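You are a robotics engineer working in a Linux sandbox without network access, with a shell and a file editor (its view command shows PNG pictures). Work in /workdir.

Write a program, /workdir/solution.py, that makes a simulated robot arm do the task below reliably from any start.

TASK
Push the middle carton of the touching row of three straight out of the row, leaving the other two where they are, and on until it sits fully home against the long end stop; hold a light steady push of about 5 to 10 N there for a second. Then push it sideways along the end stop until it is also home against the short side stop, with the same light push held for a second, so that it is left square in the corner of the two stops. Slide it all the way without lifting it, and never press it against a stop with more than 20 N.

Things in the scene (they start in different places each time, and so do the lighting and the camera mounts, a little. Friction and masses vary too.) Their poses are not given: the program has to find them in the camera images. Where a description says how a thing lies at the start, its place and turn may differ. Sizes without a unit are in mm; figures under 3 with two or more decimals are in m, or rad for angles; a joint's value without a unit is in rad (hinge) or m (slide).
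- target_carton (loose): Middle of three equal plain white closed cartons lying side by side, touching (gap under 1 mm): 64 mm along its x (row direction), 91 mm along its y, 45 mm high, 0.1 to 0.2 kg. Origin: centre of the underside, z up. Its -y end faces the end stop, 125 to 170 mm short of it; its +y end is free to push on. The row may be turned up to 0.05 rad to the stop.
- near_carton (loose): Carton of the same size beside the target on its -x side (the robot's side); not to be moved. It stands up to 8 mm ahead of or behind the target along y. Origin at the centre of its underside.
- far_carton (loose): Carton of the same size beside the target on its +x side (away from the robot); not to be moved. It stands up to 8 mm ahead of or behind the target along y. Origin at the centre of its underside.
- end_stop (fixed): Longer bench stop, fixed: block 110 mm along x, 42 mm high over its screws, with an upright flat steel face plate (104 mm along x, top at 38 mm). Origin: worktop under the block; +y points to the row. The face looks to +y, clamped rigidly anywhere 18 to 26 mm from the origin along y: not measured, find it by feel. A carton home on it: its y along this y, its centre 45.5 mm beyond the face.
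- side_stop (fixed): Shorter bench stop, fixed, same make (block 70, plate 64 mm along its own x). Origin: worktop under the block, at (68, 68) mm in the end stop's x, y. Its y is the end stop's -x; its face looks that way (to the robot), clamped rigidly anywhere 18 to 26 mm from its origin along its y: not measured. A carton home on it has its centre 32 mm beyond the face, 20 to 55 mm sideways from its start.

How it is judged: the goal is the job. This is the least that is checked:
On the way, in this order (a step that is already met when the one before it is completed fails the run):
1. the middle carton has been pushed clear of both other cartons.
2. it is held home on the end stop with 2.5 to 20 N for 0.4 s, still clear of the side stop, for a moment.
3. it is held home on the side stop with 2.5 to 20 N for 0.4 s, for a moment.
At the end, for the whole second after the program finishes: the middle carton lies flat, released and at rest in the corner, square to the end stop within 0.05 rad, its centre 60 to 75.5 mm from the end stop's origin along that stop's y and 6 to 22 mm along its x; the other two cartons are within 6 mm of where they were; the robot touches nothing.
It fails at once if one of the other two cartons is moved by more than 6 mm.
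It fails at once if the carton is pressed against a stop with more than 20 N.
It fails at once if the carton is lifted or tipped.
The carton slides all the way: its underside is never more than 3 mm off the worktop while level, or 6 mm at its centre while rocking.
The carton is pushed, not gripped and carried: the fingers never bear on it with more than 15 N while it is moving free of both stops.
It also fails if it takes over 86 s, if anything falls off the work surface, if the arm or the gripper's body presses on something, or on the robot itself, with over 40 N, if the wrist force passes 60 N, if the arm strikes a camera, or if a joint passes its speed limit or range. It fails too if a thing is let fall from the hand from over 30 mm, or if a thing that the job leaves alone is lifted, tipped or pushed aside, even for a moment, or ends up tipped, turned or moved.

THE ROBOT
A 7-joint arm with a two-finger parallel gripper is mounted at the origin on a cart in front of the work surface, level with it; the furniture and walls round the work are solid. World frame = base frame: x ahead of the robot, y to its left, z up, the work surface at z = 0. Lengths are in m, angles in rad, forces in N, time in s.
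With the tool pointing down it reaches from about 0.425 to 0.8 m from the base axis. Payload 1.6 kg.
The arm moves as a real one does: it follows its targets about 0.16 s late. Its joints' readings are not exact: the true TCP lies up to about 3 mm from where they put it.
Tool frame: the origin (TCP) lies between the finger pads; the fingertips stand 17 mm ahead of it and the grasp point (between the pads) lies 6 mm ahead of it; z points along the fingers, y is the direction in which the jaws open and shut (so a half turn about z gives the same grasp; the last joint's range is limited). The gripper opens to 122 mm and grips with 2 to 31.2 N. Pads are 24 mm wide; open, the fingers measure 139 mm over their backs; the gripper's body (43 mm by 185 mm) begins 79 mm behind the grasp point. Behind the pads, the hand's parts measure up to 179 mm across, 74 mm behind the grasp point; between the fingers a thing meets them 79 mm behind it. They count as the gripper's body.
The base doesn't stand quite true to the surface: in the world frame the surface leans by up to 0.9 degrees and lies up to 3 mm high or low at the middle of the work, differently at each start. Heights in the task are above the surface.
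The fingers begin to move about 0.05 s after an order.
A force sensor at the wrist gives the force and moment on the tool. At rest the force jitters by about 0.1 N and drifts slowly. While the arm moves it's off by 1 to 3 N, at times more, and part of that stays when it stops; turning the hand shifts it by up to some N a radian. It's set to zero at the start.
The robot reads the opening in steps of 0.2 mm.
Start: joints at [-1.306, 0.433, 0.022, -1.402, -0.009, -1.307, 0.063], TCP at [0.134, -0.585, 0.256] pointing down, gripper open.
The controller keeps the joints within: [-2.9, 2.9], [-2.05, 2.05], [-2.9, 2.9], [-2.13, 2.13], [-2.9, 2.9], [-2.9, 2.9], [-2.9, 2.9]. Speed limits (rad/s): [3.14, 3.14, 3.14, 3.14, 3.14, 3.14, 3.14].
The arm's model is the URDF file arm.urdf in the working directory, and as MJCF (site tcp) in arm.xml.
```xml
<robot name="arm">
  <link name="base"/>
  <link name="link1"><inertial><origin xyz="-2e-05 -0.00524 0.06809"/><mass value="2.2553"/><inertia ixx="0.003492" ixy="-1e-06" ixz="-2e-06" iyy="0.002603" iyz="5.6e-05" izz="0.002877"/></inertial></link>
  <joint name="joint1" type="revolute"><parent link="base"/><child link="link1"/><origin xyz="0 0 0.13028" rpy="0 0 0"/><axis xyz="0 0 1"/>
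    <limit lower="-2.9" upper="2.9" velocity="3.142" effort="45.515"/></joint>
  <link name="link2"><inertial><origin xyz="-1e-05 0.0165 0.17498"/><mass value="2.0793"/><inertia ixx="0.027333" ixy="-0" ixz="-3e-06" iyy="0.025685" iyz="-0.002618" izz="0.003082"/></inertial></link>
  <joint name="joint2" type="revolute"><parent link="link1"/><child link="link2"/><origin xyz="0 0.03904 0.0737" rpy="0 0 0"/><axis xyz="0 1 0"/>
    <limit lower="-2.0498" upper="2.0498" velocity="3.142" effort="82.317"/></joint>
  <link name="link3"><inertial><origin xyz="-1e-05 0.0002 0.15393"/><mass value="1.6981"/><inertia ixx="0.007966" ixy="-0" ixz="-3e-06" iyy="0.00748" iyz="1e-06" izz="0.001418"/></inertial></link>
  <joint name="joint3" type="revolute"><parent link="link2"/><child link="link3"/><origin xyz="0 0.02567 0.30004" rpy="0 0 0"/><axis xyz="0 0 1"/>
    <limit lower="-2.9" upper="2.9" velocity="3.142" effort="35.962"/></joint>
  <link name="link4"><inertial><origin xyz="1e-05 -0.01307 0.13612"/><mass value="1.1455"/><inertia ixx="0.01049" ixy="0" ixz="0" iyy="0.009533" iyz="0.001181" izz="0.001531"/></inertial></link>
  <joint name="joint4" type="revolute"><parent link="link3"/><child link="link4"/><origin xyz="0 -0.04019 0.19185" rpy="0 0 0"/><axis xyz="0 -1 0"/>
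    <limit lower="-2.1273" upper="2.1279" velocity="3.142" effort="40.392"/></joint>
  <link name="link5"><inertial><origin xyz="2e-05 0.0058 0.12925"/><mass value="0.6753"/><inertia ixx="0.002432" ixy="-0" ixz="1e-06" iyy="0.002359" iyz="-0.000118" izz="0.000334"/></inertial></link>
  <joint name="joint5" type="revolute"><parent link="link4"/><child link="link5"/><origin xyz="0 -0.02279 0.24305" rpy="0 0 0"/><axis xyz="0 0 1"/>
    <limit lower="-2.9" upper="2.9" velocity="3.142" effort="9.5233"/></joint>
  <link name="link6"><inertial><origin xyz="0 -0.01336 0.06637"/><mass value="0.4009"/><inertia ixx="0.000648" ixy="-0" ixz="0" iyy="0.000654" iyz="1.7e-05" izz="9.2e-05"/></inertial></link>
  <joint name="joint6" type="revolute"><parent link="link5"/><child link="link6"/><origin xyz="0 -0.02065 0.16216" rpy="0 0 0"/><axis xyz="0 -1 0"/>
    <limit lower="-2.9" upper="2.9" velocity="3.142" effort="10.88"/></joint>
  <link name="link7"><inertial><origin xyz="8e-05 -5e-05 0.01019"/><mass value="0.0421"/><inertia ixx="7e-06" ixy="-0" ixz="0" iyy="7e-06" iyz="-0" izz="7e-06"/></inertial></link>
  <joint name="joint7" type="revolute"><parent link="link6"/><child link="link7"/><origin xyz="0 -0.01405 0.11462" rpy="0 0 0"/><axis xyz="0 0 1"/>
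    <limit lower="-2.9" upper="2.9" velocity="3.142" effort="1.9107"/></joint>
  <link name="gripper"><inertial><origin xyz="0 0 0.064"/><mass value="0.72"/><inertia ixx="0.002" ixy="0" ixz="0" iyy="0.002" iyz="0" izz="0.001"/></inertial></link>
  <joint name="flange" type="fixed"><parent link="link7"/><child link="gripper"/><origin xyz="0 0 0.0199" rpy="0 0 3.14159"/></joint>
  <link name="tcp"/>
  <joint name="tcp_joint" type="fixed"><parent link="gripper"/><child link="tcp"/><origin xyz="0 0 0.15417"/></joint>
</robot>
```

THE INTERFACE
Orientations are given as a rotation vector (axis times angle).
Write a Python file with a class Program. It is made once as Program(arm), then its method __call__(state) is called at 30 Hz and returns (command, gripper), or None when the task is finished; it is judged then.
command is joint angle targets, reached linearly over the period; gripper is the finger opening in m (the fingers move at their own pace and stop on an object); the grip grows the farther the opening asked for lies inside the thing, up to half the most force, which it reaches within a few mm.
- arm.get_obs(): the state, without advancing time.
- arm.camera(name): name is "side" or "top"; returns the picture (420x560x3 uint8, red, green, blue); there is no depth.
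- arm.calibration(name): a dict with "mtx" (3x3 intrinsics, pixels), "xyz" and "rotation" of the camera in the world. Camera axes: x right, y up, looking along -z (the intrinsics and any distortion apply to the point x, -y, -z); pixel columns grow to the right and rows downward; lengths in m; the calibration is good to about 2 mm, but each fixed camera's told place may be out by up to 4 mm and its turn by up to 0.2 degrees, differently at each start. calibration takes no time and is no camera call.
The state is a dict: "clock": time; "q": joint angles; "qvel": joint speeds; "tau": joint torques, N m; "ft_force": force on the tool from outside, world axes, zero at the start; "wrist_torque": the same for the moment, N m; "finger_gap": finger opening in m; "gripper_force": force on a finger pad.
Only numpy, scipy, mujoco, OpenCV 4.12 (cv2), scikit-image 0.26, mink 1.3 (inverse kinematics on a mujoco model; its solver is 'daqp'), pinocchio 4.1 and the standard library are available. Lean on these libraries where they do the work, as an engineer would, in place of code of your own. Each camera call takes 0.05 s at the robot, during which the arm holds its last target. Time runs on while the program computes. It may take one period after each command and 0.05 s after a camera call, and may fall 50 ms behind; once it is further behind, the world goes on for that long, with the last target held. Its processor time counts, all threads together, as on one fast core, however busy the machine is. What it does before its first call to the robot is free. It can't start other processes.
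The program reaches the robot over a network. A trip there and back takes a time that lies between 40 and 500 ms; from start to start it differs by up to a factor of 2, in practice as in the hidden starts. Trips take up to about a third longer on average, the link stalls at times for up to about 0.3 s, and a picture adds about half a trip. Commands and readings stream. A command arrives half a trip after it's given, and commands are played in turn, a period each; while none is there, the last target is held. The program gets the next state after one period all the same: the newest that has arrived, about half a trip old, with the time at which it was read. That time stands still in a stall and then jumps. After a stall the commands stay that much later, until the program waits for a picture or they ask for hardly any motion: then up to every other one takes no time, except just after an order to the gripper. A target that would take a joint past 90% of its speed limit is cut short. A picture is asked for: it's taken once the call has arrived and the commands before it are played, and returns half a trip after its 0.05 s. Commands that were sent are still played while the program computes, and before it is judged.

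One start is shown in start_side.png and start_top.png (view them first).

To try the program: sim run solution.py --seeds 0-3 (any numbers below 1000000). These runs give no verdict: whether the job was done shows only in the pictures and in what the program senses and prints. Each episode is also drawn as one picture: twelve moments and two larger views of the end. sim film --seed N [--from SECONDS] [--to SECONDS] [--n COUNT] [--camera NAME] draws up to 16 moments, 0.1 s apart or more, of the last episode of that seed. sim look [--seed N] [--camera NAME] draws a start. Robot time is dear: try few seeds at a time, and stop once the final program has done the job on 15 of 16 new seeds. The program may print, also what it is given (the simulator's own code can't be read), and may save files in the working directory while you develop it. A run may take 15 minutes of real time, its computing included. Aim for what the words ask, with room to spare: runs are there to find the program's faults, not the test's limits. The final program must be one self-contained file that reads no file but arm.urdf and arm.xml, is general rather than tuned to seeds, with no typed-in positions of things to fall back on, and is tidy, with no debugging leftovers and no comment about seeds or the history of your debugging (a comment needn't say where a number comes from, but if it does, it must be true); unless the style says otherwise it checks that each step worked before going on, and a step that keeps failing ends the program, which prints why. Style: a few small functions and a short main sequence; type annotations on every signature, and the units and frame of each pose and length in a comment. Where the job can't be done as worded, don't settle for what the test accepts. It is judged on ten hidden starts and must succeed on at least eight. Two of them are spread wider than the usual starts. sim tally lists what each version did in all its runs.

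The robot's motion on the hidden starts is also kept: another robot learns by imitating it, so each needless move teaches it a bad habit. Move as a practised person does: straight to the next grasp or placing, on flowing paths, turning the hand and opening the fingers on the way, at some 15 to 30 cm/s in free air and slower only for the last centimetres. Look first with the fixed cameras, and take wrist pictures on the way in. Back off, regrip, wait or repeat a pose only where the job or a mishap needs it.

View /workdir/start_side.png

View /workdir/start_top.png

```bash
cd /workdir; ls -la; cat arm.xml; sim --help; nproc
```

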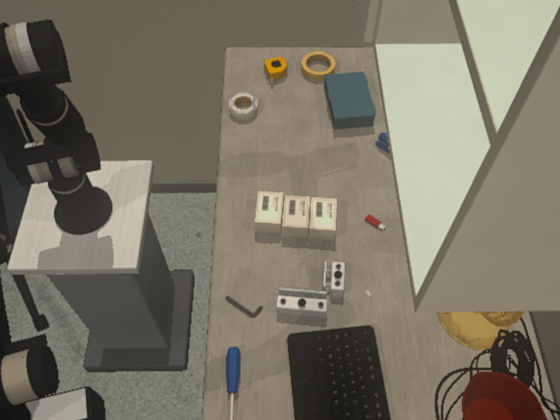

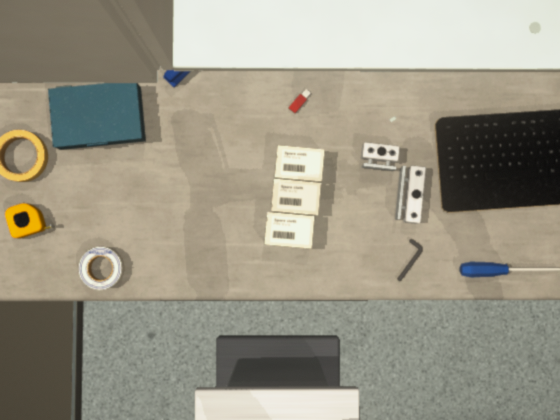

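```text
total 564
drwxr-xr-x  3 agent agent   4096 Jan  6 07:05 .
drwxr-xr-x 23 root  root    4096 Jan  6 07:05 ..
-rw-r--r--  1 agent agent   3451 Jan  1  1970 arm.urdf
-rw-r--r--  1 agent agent   2393 Jan  1  1970 arm.xml
drwxr-xr-x  2 agent agent   4096 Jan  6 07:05 pics
-rw-r--r--  1 agent agent 300506 Jan  1  1970 start_side.png
-rw-r--r--  1 agent agent 252401 Jan  1  1970 start_top.png
<mujoco model="arm">
  <compiler angle="radian" eulerseq="XYZ"/>
  <worldbody>
    <body name="link1" pos="0 0 0.13028" euler="0 0 0">
      <joint name="joint1" axis="0 0 1" range="-2.9 2.9" armature="0.234"/>
      <inertial pos="-2e-05 -0.00524 0.06809" mass="2.2553" fullinertia="0.003492 0.002603 0.002877 -1e-06 -2e-06 5.6e-05"/>
      <body name="link2" pos="0 0.03904 0.0737" euler="0 0 0">
        <joint name="joint2" axis="0 1 0" range="-2.0498 2.0498" armature="0.406"/>
        <inertial pos="-1e-05 0.0165 0.17498" mass="2.0793" fullinertia="0.027333 0.025685 0.003082 -0 -3e-06 -0.002618"/>
        <body name="link3" pos="0 0.02567 0.30004" euler="0 0 0">
          <joint name="joint3" axis="0 0 1" range="-2.9 2.9" armature="0.0949"/>
          <inertial pos="-1e-05 0.0002 0.15393" mass="1.6981" fullinertia="0.007966 0.00748 0.001418 -0 -3e-06 1e-06"/>
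          <body name="link4" pos="0 -0.04019 0.19185" euler="0 0 0">
            <joint name="joint4" axis="0 -1 0" range="-2.1273 2.1279" armature="0.101"/>
            <inertial pos="1e-05 -0.01307 0.13612" mass="1.1455" fullinertia="0.01049 0.009533 0.001531 0 0 0.001181"/>
            <body name="link5" pos="0 -0.02279 0.24305" euler="0 0 0">
              <joint name="joint5" axis="0 0 1" range="-2.9 2.9" armature="0.0191"/>
              <inertial pos="2e-05 0.0058 0.12925" mass="0.6753" fullinertia="0.002432 0.002359 0.000334 -0 1e-06 -0.000118"/>
              <body name="link6" pos="0 -0.02065 0.16216" euler="0 0 0">
                <joint name="joint6" axis="0 -1 0" range="-2.9 2.9" armature="0.0193"/>
                <inertial pos="0 -0.01336 0.06637" mass="0.4009" fullinertia="0.000648 0.000654 9.2e-05 -0 0 1.7e-05"/>
                <body name="link7" pos="0 -0.01405 0.11462" euler="0 0 0">
                  <joint name="joint7" axis="0 0 1" range="-2.9 2.9" armature="0.00217"/>
                  <inertial pos="8e-05 -5e-05 0.01019" mass="0.0421" fullinertia="7e-06 7e-06 7e-06 -0 0 -0"/>
                  <body name="gripper" pos="0 0 0.0199" euler="0 0 3.14159">
                    <inertial pos="0 0 0.064" mass="0.72" diaginertia="0.002 0.002 0.001"/>
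                    <site name="tcp" pos="0 0 0.15417"/>
                  </body>
                </body>
              </body>
            </body>
          </body>
        </body>
      </body>
    </body>
  </worldbody>
</mujoco>usage: sim [-h] {run,look,film,tally} ...

positional arguments:
  {run,look,film,tally}

options:
  -h, --help            show this help message and exit
4
```

```bash
cd /workdir; sim run --help; sim look --help; sim film --help; sim look --seed 1; ls pics; python -c "
import cv2
for n,(x,y) in dict(top=(250,120),side=(220,170)).items():
    im=cv2.imread(f'start_{n}.png'); cv2.imwrite(f'/tmp/z_{n}.png',cv2.resize(im[y:y+160,x:x+200],None,fx=6,fy=6,interpolation=cv2.INTER_CUBIC))
"
```

View /tmp/z_top.png

View /tmp/z_side.png

```text
usage: sim run [-h] [--seeds SEEDS] [--film] program

positional arguments:
  program

options:
  -h, --help     show this help message and exit
  --seeds SEEDS
  --film
usage: sim look [-h] [--seed SEED] [--camera CAMERA]

options:
  -h, --help       show this help message and exit
  --seed SEED
  --camera CAMERA
usage: sim film [-h] [--seed SEED] [--from START] [--to STOP] [--n N]
                [--camera CAMERA]

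options:
  -h, --help       show this help message and exit
  --seed SEED
  --from START
  --to STOP
  --n N
  --camera CAMERA
picture: /workdir/pics/look_1.png
look_1.png
```

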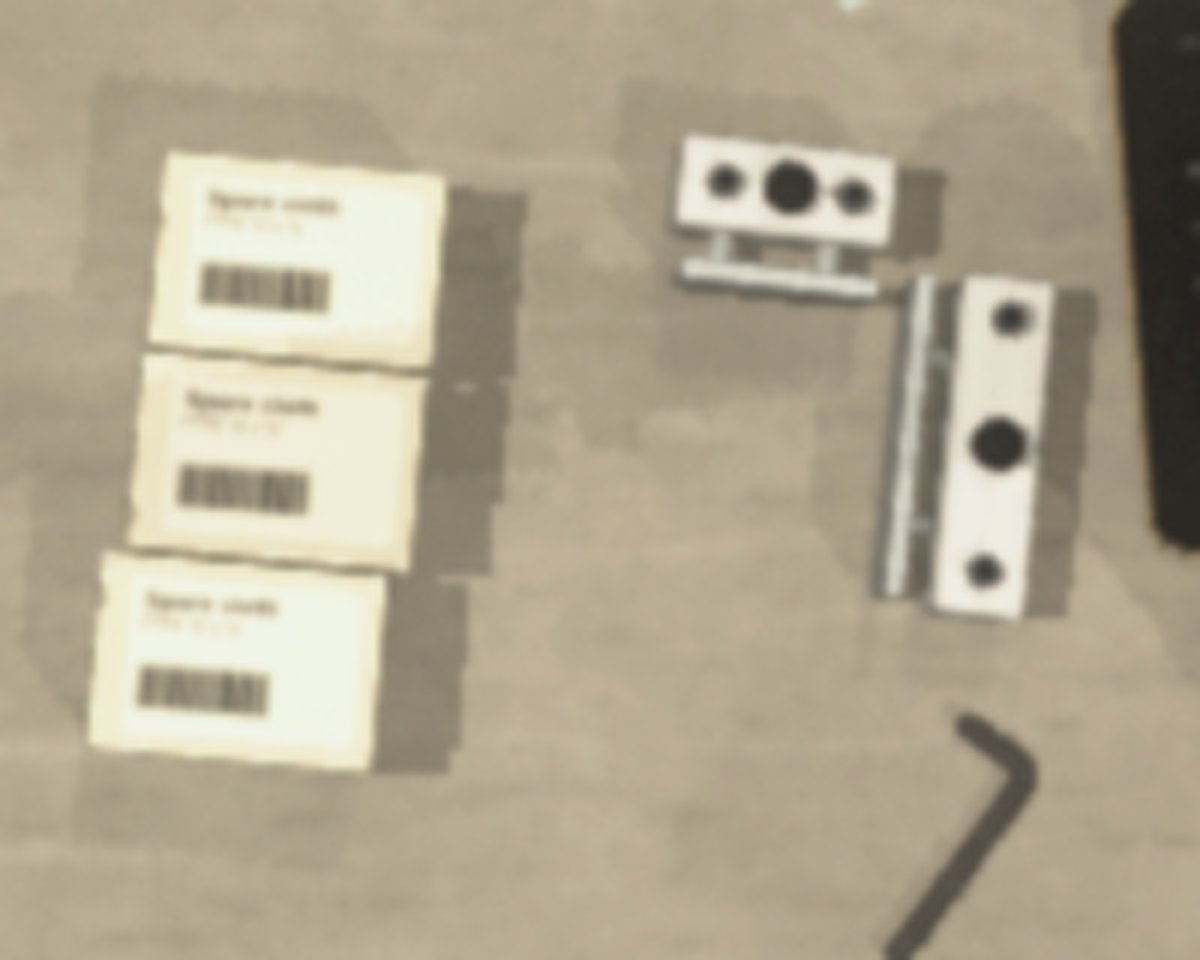

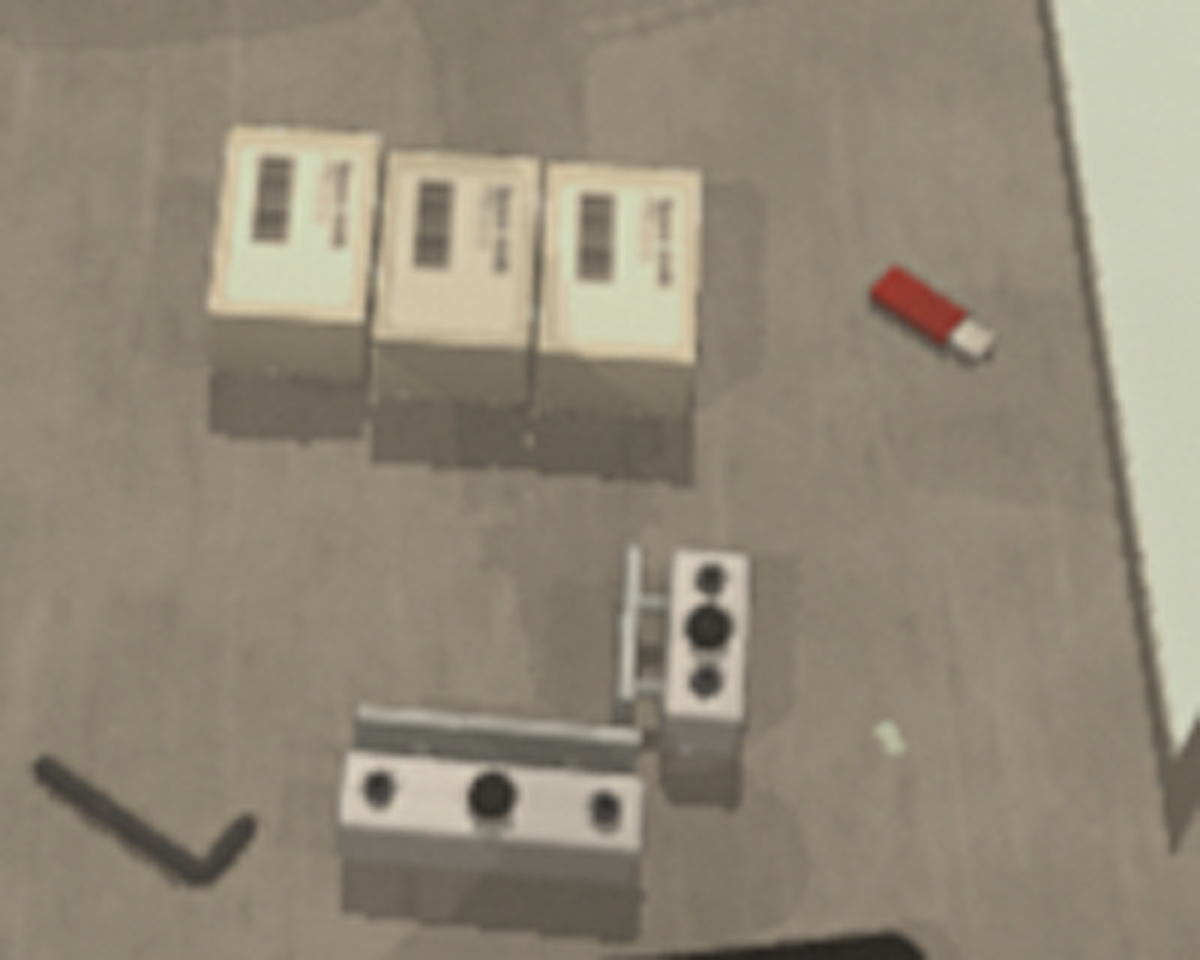

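View /workdir/pics/look_1.png

```bash
cd /workdir; mkdir -p data dev; cat > dev/capture.py <<'E'
import numpy as np, pickle, time, os
class Program:
    def __init__(self, arm):
        self.arm=arm
    def __call__(self, s):
        d={n:(self.arm.camera(n),self.arm.calibration(n)) for n in('top','side')}
        k=len(os.listdir('/workdir/data'))
        pickle.dump(d,open(f'/workdir/data/cap_{time.time():.3f}.pkl','wb'))
        print({n:d[n][1] for n in d}); print(s, self.arm.get_obs()['clock'])
        return None
E
sim run dev/capture.py --seeds 0-3; ls data pics
```

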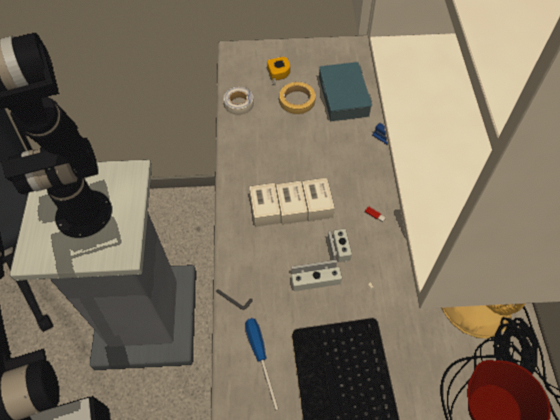

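```text
seed 0: ran (1.84 s)
  peaks (forces smoothed over 0.04 s; joint_speed as a share of its limit): {'wrist_N': 0.03, 'joint_speed': 0.0}
  printed:
    {'top': {'mtx': array([[693.18793154,   0.        , 290.58674264],
           [  0.        , 693.18793154, 206.6375998 ],
           [  0.        ,   0.        ,   1.        ]]), 'xyz': array([ 0.42950664, -0.00789311,  1.35048965]), 'rotation': array([ 0.05730552, -0.04673789, -1.56627813])}, 'side': {'mtx': array([[550.29346835,   0.        , 285.1555529 ],
           [  0.        , 550.29346835, 209.95891632],
           [  0.        ,   0.        ,   1.        ]]), 'xyz': array([ 0.45042552, -0.74851286,  1.12854277]), 'rotation': array([ 0.58687249, -0.01164708, -0.08857306])}}
    {'clock': 0.0, 'q': array([-1.3046746 ,  0.43316588,  0.02590616, -1.40942273, -0.0038596 ,
           -1.30501992,  0.06615381]), 'qvel': array([-0.00216415, -0.00290339, -0.00154544,  0.00068509,  0.00036247,
            0.00284645,  0.00160576]), 'tau': array([ -0.09809668, -25.67771633,  -0.89526586,   7.82121933,
            -0.38690375,  -0.19153814,   0.04759271]), 'ft_force': array([0., 0., 0.]), 'wrist_torque': array([-0.00419257, -0.00271191, -0.0063063 ]), 'gripper_force': 0.0, 'finger_gap': 0.121915} 0.475
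seed 1: ran (1.94 s)
  peaks (forces smoothed over 0.04 s; joint_speed as a share of its limit): {'wrist_N': 0.26, 'joint_speed': 0.0}
  printed:
    {'top': {'mtx': array([[693.18793154,   0.        , 290.58674264],
           [  0.        , 693.18793154, 206.6375998 ],
           [  0.        ,   0.        ,   1.        ]]), 'xyz': array([ 0.44811304, -0.00695887,  1.34549375]), 'rotation': array([ 0.01650041, -0.02978891, -1.58982485])}, 'side': {'mtx': array([[550.29346835,   0.        , 285.1555529 ],
           [  0.        , 550.29346835, 209.95891632],
           [  0.        ,   0.        ,   1.        ]]), 'xyz': array([ 0.48201635, -0.73291551,  1.1557566 ]), 'rotation': array([ 0.55227841,  0.00310195, -0.05782671])}}
    {'clock': 0.0, 'q': array([-1.30985208,  0.4331257 ,  0.02553516, -1.40207163, -0.00401952,
           -1.30512818,  0.0635291 ]), 'qvel': array([ 0.00267344, -0.00224112,  0.00637188,  0.00266499,  0.00626469,
            0.00156257,  0.00238552]), 'tau': array([  0.04741362, -25.79442706,  -0.86652141,  10.8010016 ,
            -0.33569453,  -0.24386712,   0.05174714]), 'ft_force': array([0., 0., 0.]), 'wrist_torque': array([ 0.00622312, -0.01423821,  0.00421252]), 'gripper_force': 0.0, 'finger_gap': 0.121915} 0.5417
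seed 2: ran (2.15 s)
  peaks (forces smoothed over 0.04 s; joint_speed as a share of its limit): {'wrist_N': 0.14, 'joint_speed': 0.0}
  printed:
    {'top': {'mtx': array([[693.18793154,   0.        , 290.58674264],
           [  0.        , 693.18793154, 206.6375998 ],
           [  0.        ,   0.        ,   1.        ]]), 'xyz': array([ 0.4123059 , -0.02890027,  1.37051664]), 'rotation': array([ 0.06241354, -0.0407946 , -1.59970612])}, 'side': {'mtx': array([[550.29346835,   0.        , 285.1555529 ],
           [  0.        , 550.29346835, 209.95891632],
           [  0.        ,   0.        ,   1.        ]]), 'xyz': array([ 0.46915978, -0.75207156,  1.14132026]), 'rotation': array([ 0.60281779, -0.01555757, -0.07480026])}}
    {'clock': 0.0, 'q': array([-1.30138152,  0.4331993 ,  0.02581445, -1.40939662, -0.00595687,
           -1.30427791,  0.06613158]), 'qvel': array([-0.00060105, -0.00150752,  0.00010311, -0.00065881, -0.00042141,
           -0.00030029, -0.00556868]), 'tau': array([-1.66287122e-01, -2.56581814e+01, -1.07189335e+00,  7.80809853e+00,
           -3.92420964e-01, -1.83113673e-01, -3.89083271e-03]), 'ft_force': array([0., 0., 0.]), 'wrist_torque': array([ 0.00156727,  0.00817655, -0.00445326]), 'gripper_force': 0.0, 'finger_gap': 0.121915} 0.7167
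seed 3: ran (2.04 s)
  peaks (forces smoothed over 0.04 s; joint_speed as a share of its limit): {'wrist_N': 0.34, 'joint_speed': 0.01}
  printed:
    {'top': {'mtx': array([[693.18793154,   0.        , 290.58674264],
           [  0.        , 693.18793154, 206.6375998 ],
           [  0.        ,   0.        ,   1.        ]]), 'xyz': array([ 0.41108265, -0.02107717,  1.36311178]), 'rotation': array([ 0.05727902, -0.04418093, -1.58296584])}, 'side': {'mtx': array([[550.29346835,   0.        , 285.1555529 ],
           [  0.        , 550.29346835, 209.95891632],
           [  0.        ,   0.        ,   1.        ]]), 'xyz': array([ 0.43277711, -0.74843449,  1.13947932]), 'rotation': array([ 0.58645574, -0.04732984, -0.05068033])}}
    {'clock': 0.0, 'q': array([-1.30129505,  0.43315966,  0.02596187, -1.40948242, -0.0036602 ,
           -1.30411575,  0.06280004]), 'qvel': array([-0.01797845, -0.00188414, -0.0115502 , -0.00312172,  0.00497132,
           -0.00259945,  0.01222342]), 'tau': array([ -0.48318031, -25.83108656,  -0.99244638,   7.7827686 ,
            -0.37044861,  -0.23598999,   0.06136125]), 'ft_force': array([0., 0., 0.]), 'wrist_torque': array([-0.00414176, -0.00575779, -0.00880466]), 'gripper_force': 0.0, 'finger_gap': 0.121915} 0.625
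4 run
data:
cap_1799219176.873.pkl
cap_1799219177.198.pkl
cap_1799219177.359.pkl
cap_1799219177.392.pkl

pics:
look_1.png
```

```bash
cd /workdir; sim run dev/capture.py --seeds 4-19 > /tmp/cap.log; grep -c ran /tmp/cap.log; grep -o "} [0-9.]*$" /tmp/cap.log | tr '\n' ' '; cat > dev/ortho.py <<'E'
import pickle,glob,cv2,numpy as np
from scipy.spatial.transform import Rotation as R
def proj(c,P):
    p=(P-c['xyz'])@R.from_rotvec(c['rotation']).as_matrix()*[1,-1,-1]
    p=p@c['mtx'].T
    return p[...,:2]/p[...,2:]
for n in('top','side'):
    T=[]
    for f in sorted(glob.glob('data/cap*')):
        im,c=pickle.load(open(f,'rb'))[n]
        X,Y=np.meshgrid(np.arange(.35,.75,.001),np.arange(.15,-.35,-.001))
        uv=proj(c,np.dstack([X,Y,X*0+.045])).astype('f')
        T.append(cv2.remap(im,uv[...,0],uv[...,1],cv2.INTER_CUBIC)[...,::-1])
    cv2.imwrite(f'/tmp/o_{n}.png',np.vstack([np.hstack(T[i:i+5]) for i in range(0,20,5)]))
E
python dev/ortho.py
```

View /tmp/o_top.png

View /tmp/o_side.png

```text
16
} 0.775 } 0.7 } 0.45 } 0.5833 } 0.6 } 0.6417 } 0.5167 } 0.6 } 0.6 } 0.525 } 0.6333 } 0.65 } 0.55 } 0.6333 } 0.5583 } 0.5167
```

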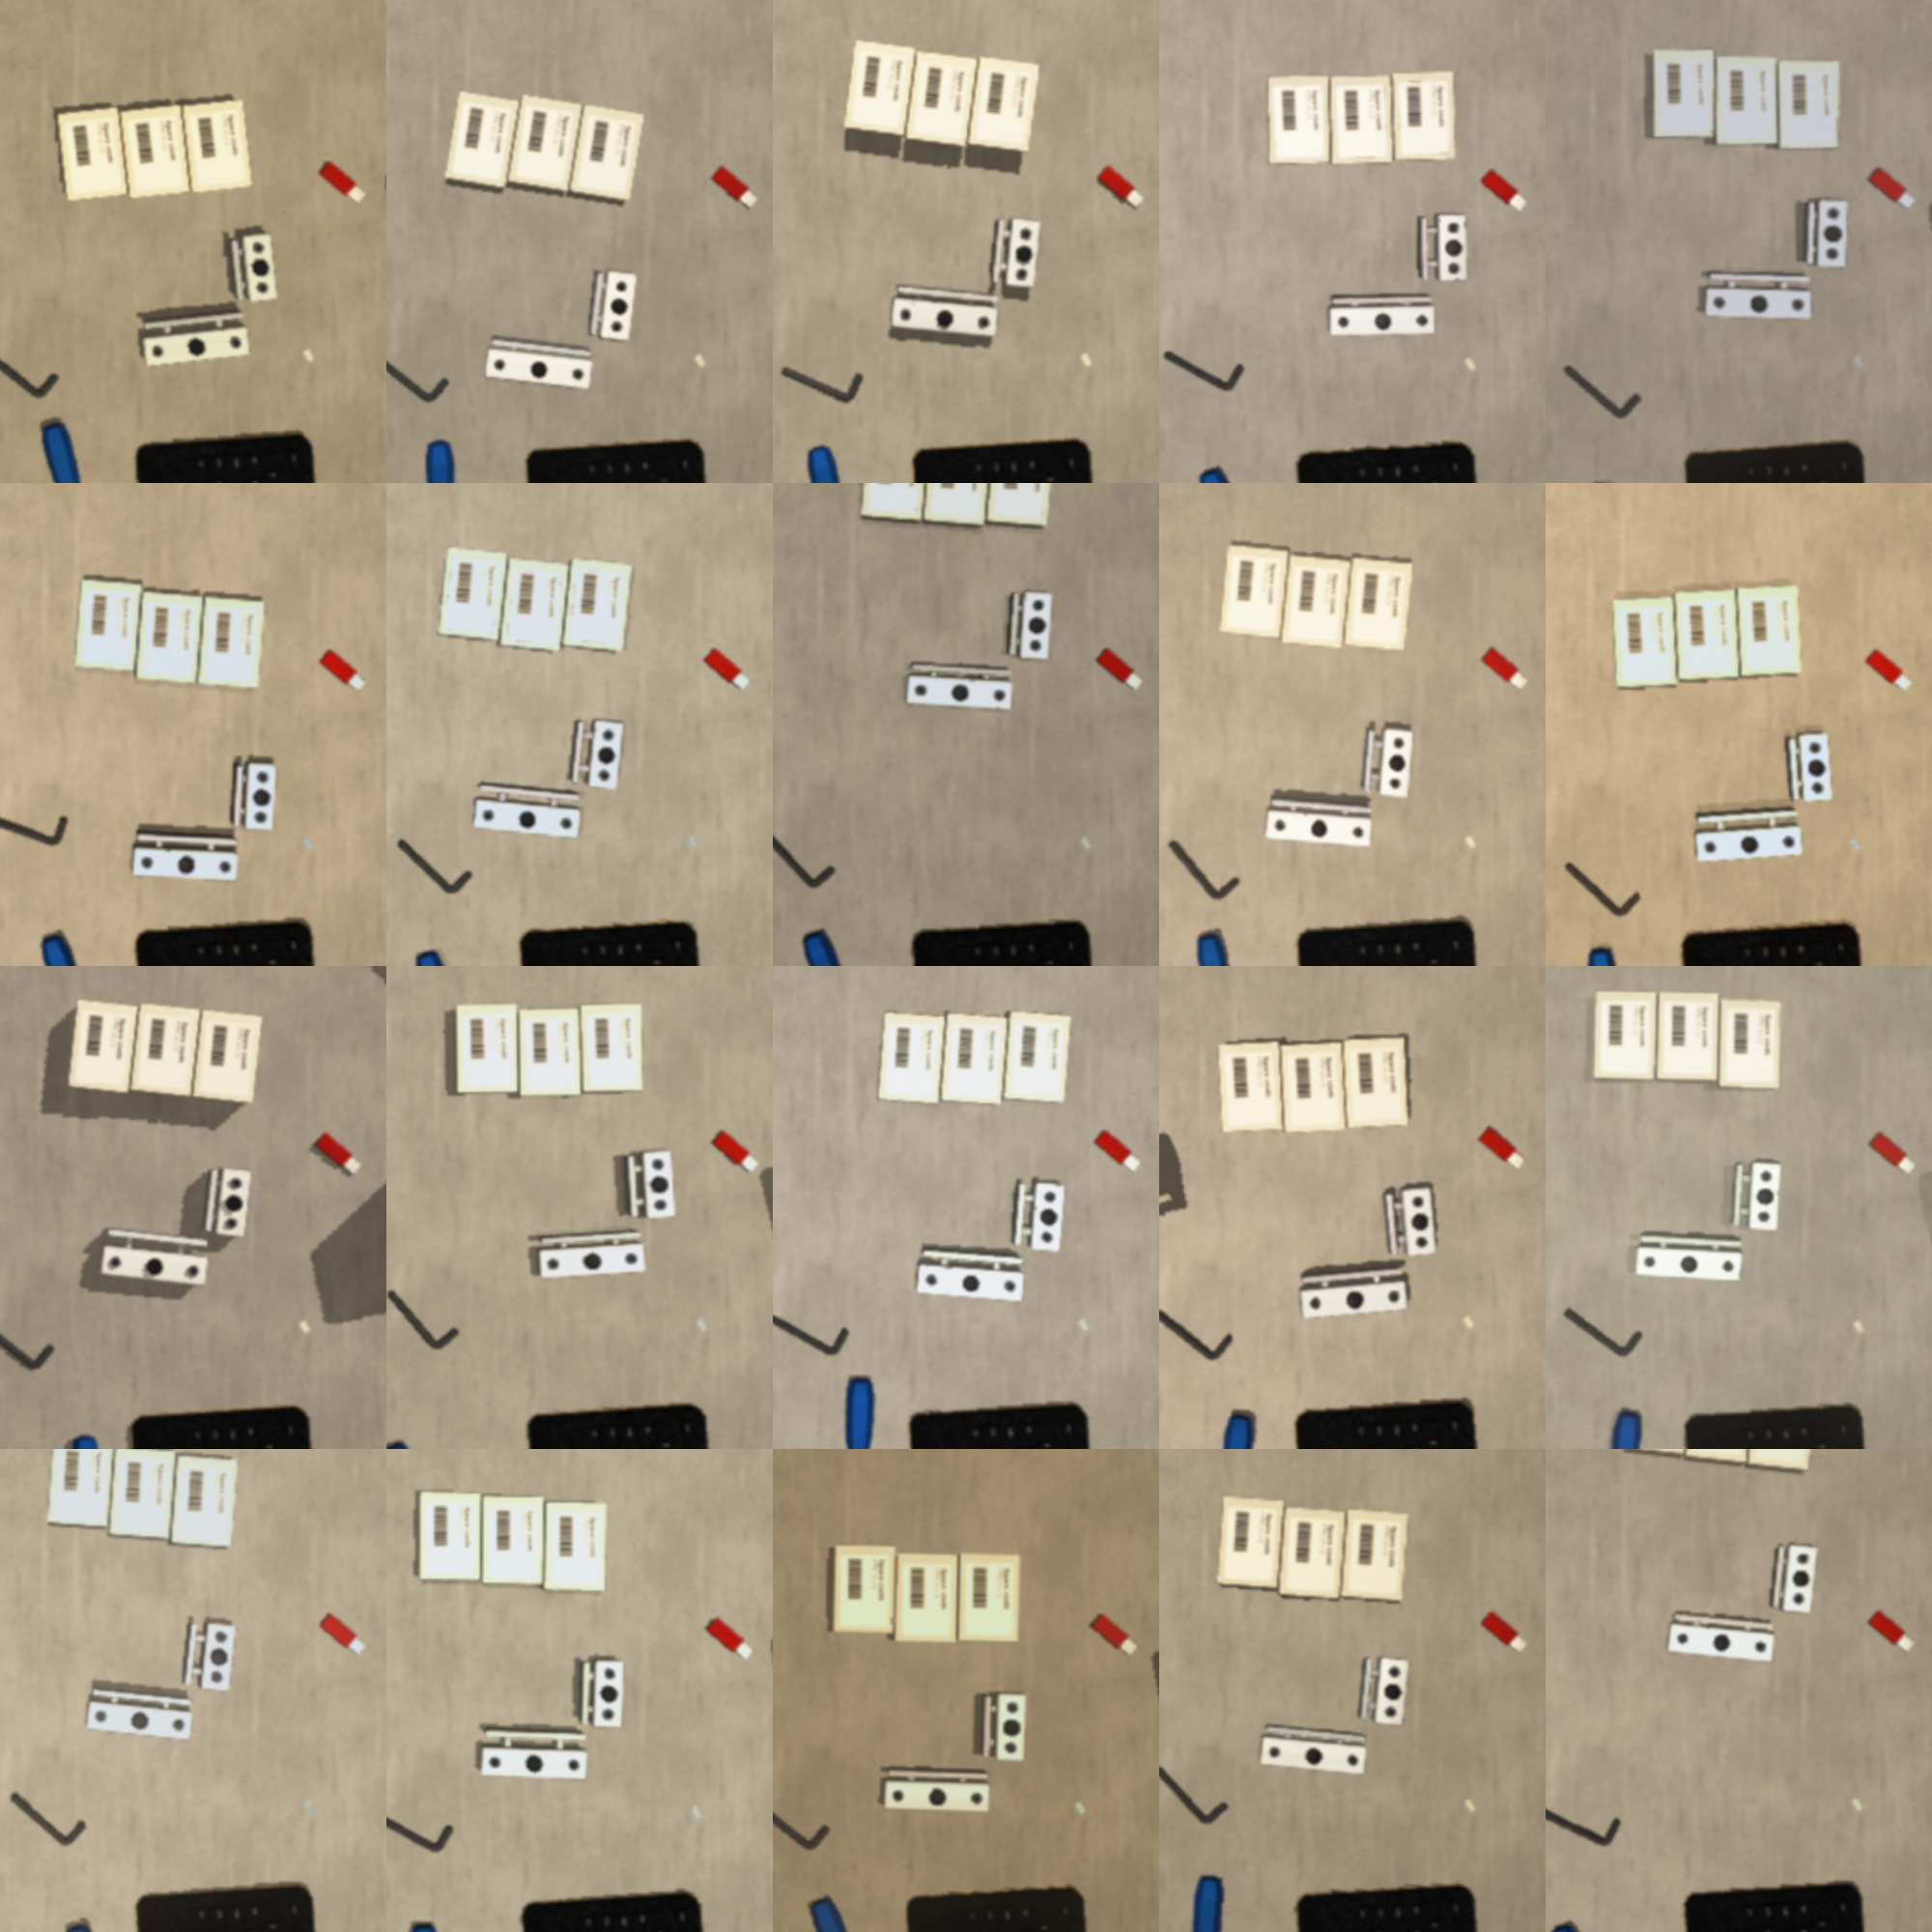

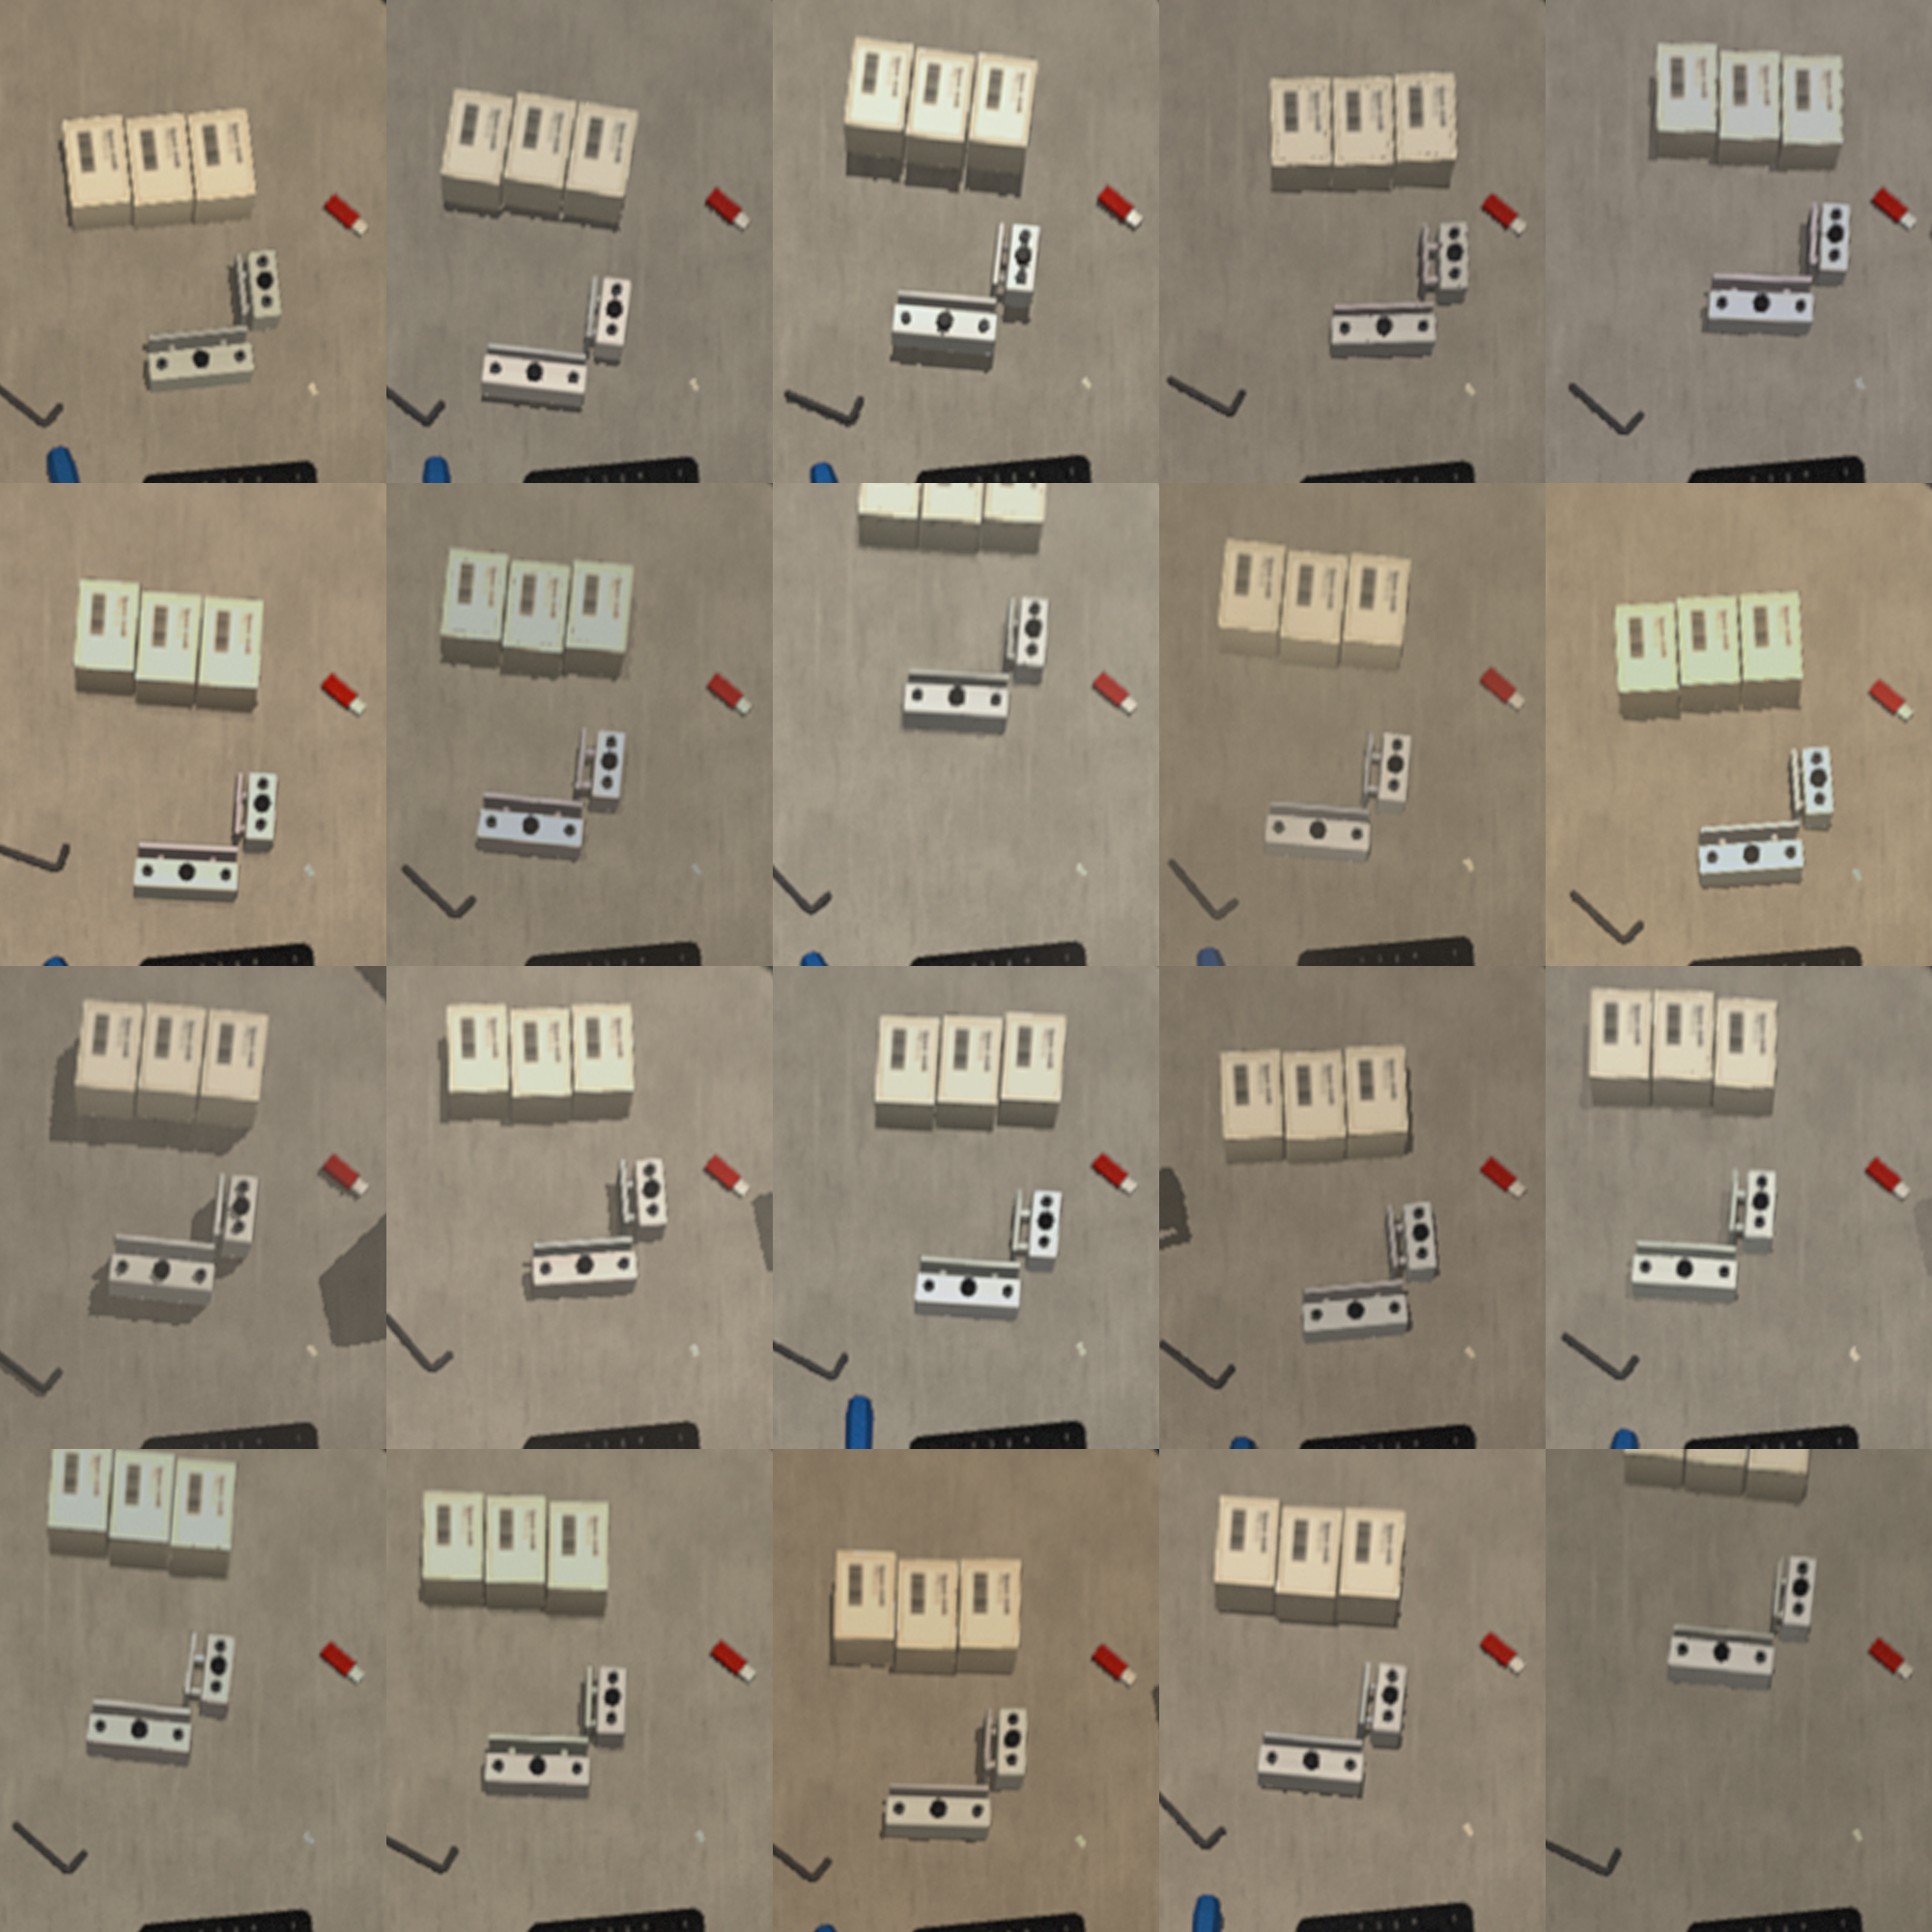

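```bash
cd /workdir; cat > dev/screws.py <<'E'
import pickle,glob,cv2,numpy as np,itertools
from scipy.spatial.transform import Rotation as R
from skimage.feature import peak_local_max
from scipy import ndimage as nd
def proj(c,P):
    p=(P-c['xyz'])@R.from_rotvec(c['rotation']).as_matrix()*[1,-1,-1]
    p=p@c['mtx'].T
    return p[...,:2]/p[...,2:]
out=[];avg={'top':[], 'side':[]}
for f in sorted(glob.glob('data/cap*')):
    D=pickle.load(open(f,'rb')); res={}
    for n in D:
        im,c=D[n]
        X,Y=np.meshgrid(np.arange(.42,.68,.0005),np.arange(-.29,.08,.0005))
        uv=proj(c,np.dstack([X,Y,X*0+.04])).astype('f')
        g=cv2.remap(im.mean(2).astype('f'),uv[...,0],uv[...,1],cv2.INTER_CUBIC)
        L=nd.gaussian_laplace(g,9); K=nd.gaussian_laplace(g,12)
        pk=peak_local_max(K,10,num_peaks=8); P=np.c_[X[tuple(pk.T)],Y[tuple(pk.T)]]
        best=max((K[tuple(pk[i])]+K[tuple(pk[j])],i,j) for i in range(len(P)) for j in range(len(P)) if np.linalg.norm(P[j]-P[i]-[.075,.075])<.022 and abs(np.linalg.norm(P[j]-P[i])-.105)<.005)
        a,b=P[best[1]],P[best[2]]; yaw=np.arctan2(*(b-a)[::-1])-np.pi/4
        Rm=R.from_euler('z',yaw).as_matrix()[:2,:2]
        pk=peak_local_max(L,10,num_peaks=40); P=np.c_[X[tuple(pk.T)],Y[tuple(pk.T)]]; Q=(P-a)@Rm
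        res[n]=[a,b]+[P[np.argmin(np.linalg.norm(Q-e,axis=1))] for e in ([-.041,0],[.041,0],[.075,.054],[.075,.096])]
        res[n+'l']=(np.array(res[n])-a)@Rm
        U,V=np.meshgrid(np.arange(-.07,.11,.0002),np.arange(.125,-.04,-.0002))
        W=np.dstack([U,V])@Rm.T+a
        uv=proj(c,np.dstack([W,U*0+.04])).astype('f'); avg[n].append(cv2.remap(im.mean(2).astype('f'),uv[...,0],uv[...,1],cv2.INTER_CUBIC))
    out.append([res[k] for k in('top','side','topl','sidel')])
o=np.array(out)*1000
np.set_printoptions(precision=1,suppress=True)
print('side-top',np.median(o[:,1]-o[:,0],0),(o[:,1]-o[:,0]).std(0)); print(np.median(o[:,2],0),o[:,2].std(0),np.median(o[:,3],0),sep='\n')
cv2.imwrite('/tmp/a.png',np.hstack([np.mean(avg[n],0) for n in avg]))
E
python dev/screws.py
```

View /tmp/a.png

```text
side-top [[-0.2 -1.5]
 [-0.5 -1.2]
 [ 0.3 -2.5]
 [ 0.2 -2.5]
 [ 0.  -1.8]
 [ 0.2 -2.2]] [[3.6 3.6]
 [3.7 3.7]
 [3.5 3.6]
 [3.4 3.7]
 [3.6 3.6]
 [3.7 3.6]]
[[  0.    0. ]
 [ 74.9  74.9]
 [-41.    0.3]
 [ 40.5   0.3]
 [ 74.6  53.9]
 [ 74.7  96. ]]
[[0.  0. ]
 [0.3 0.3]
 [0.3 0.3]
 [0.3 0.2]
 [0.2 0.2]
 [0.4 0.3]]
[[  0.    0. ]
 [ 75.1  75.1]
 [-40.6  -0.2]
 [ 40.6  -0.4]
 [ 74.9  53.3]
 [ 75.   95.6]]
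[ WARN:0@6.203] global loadsave.cpp:1063 imwrite_ Unsupported depth image for selected encoder is fallbacked to CV_8U.
```

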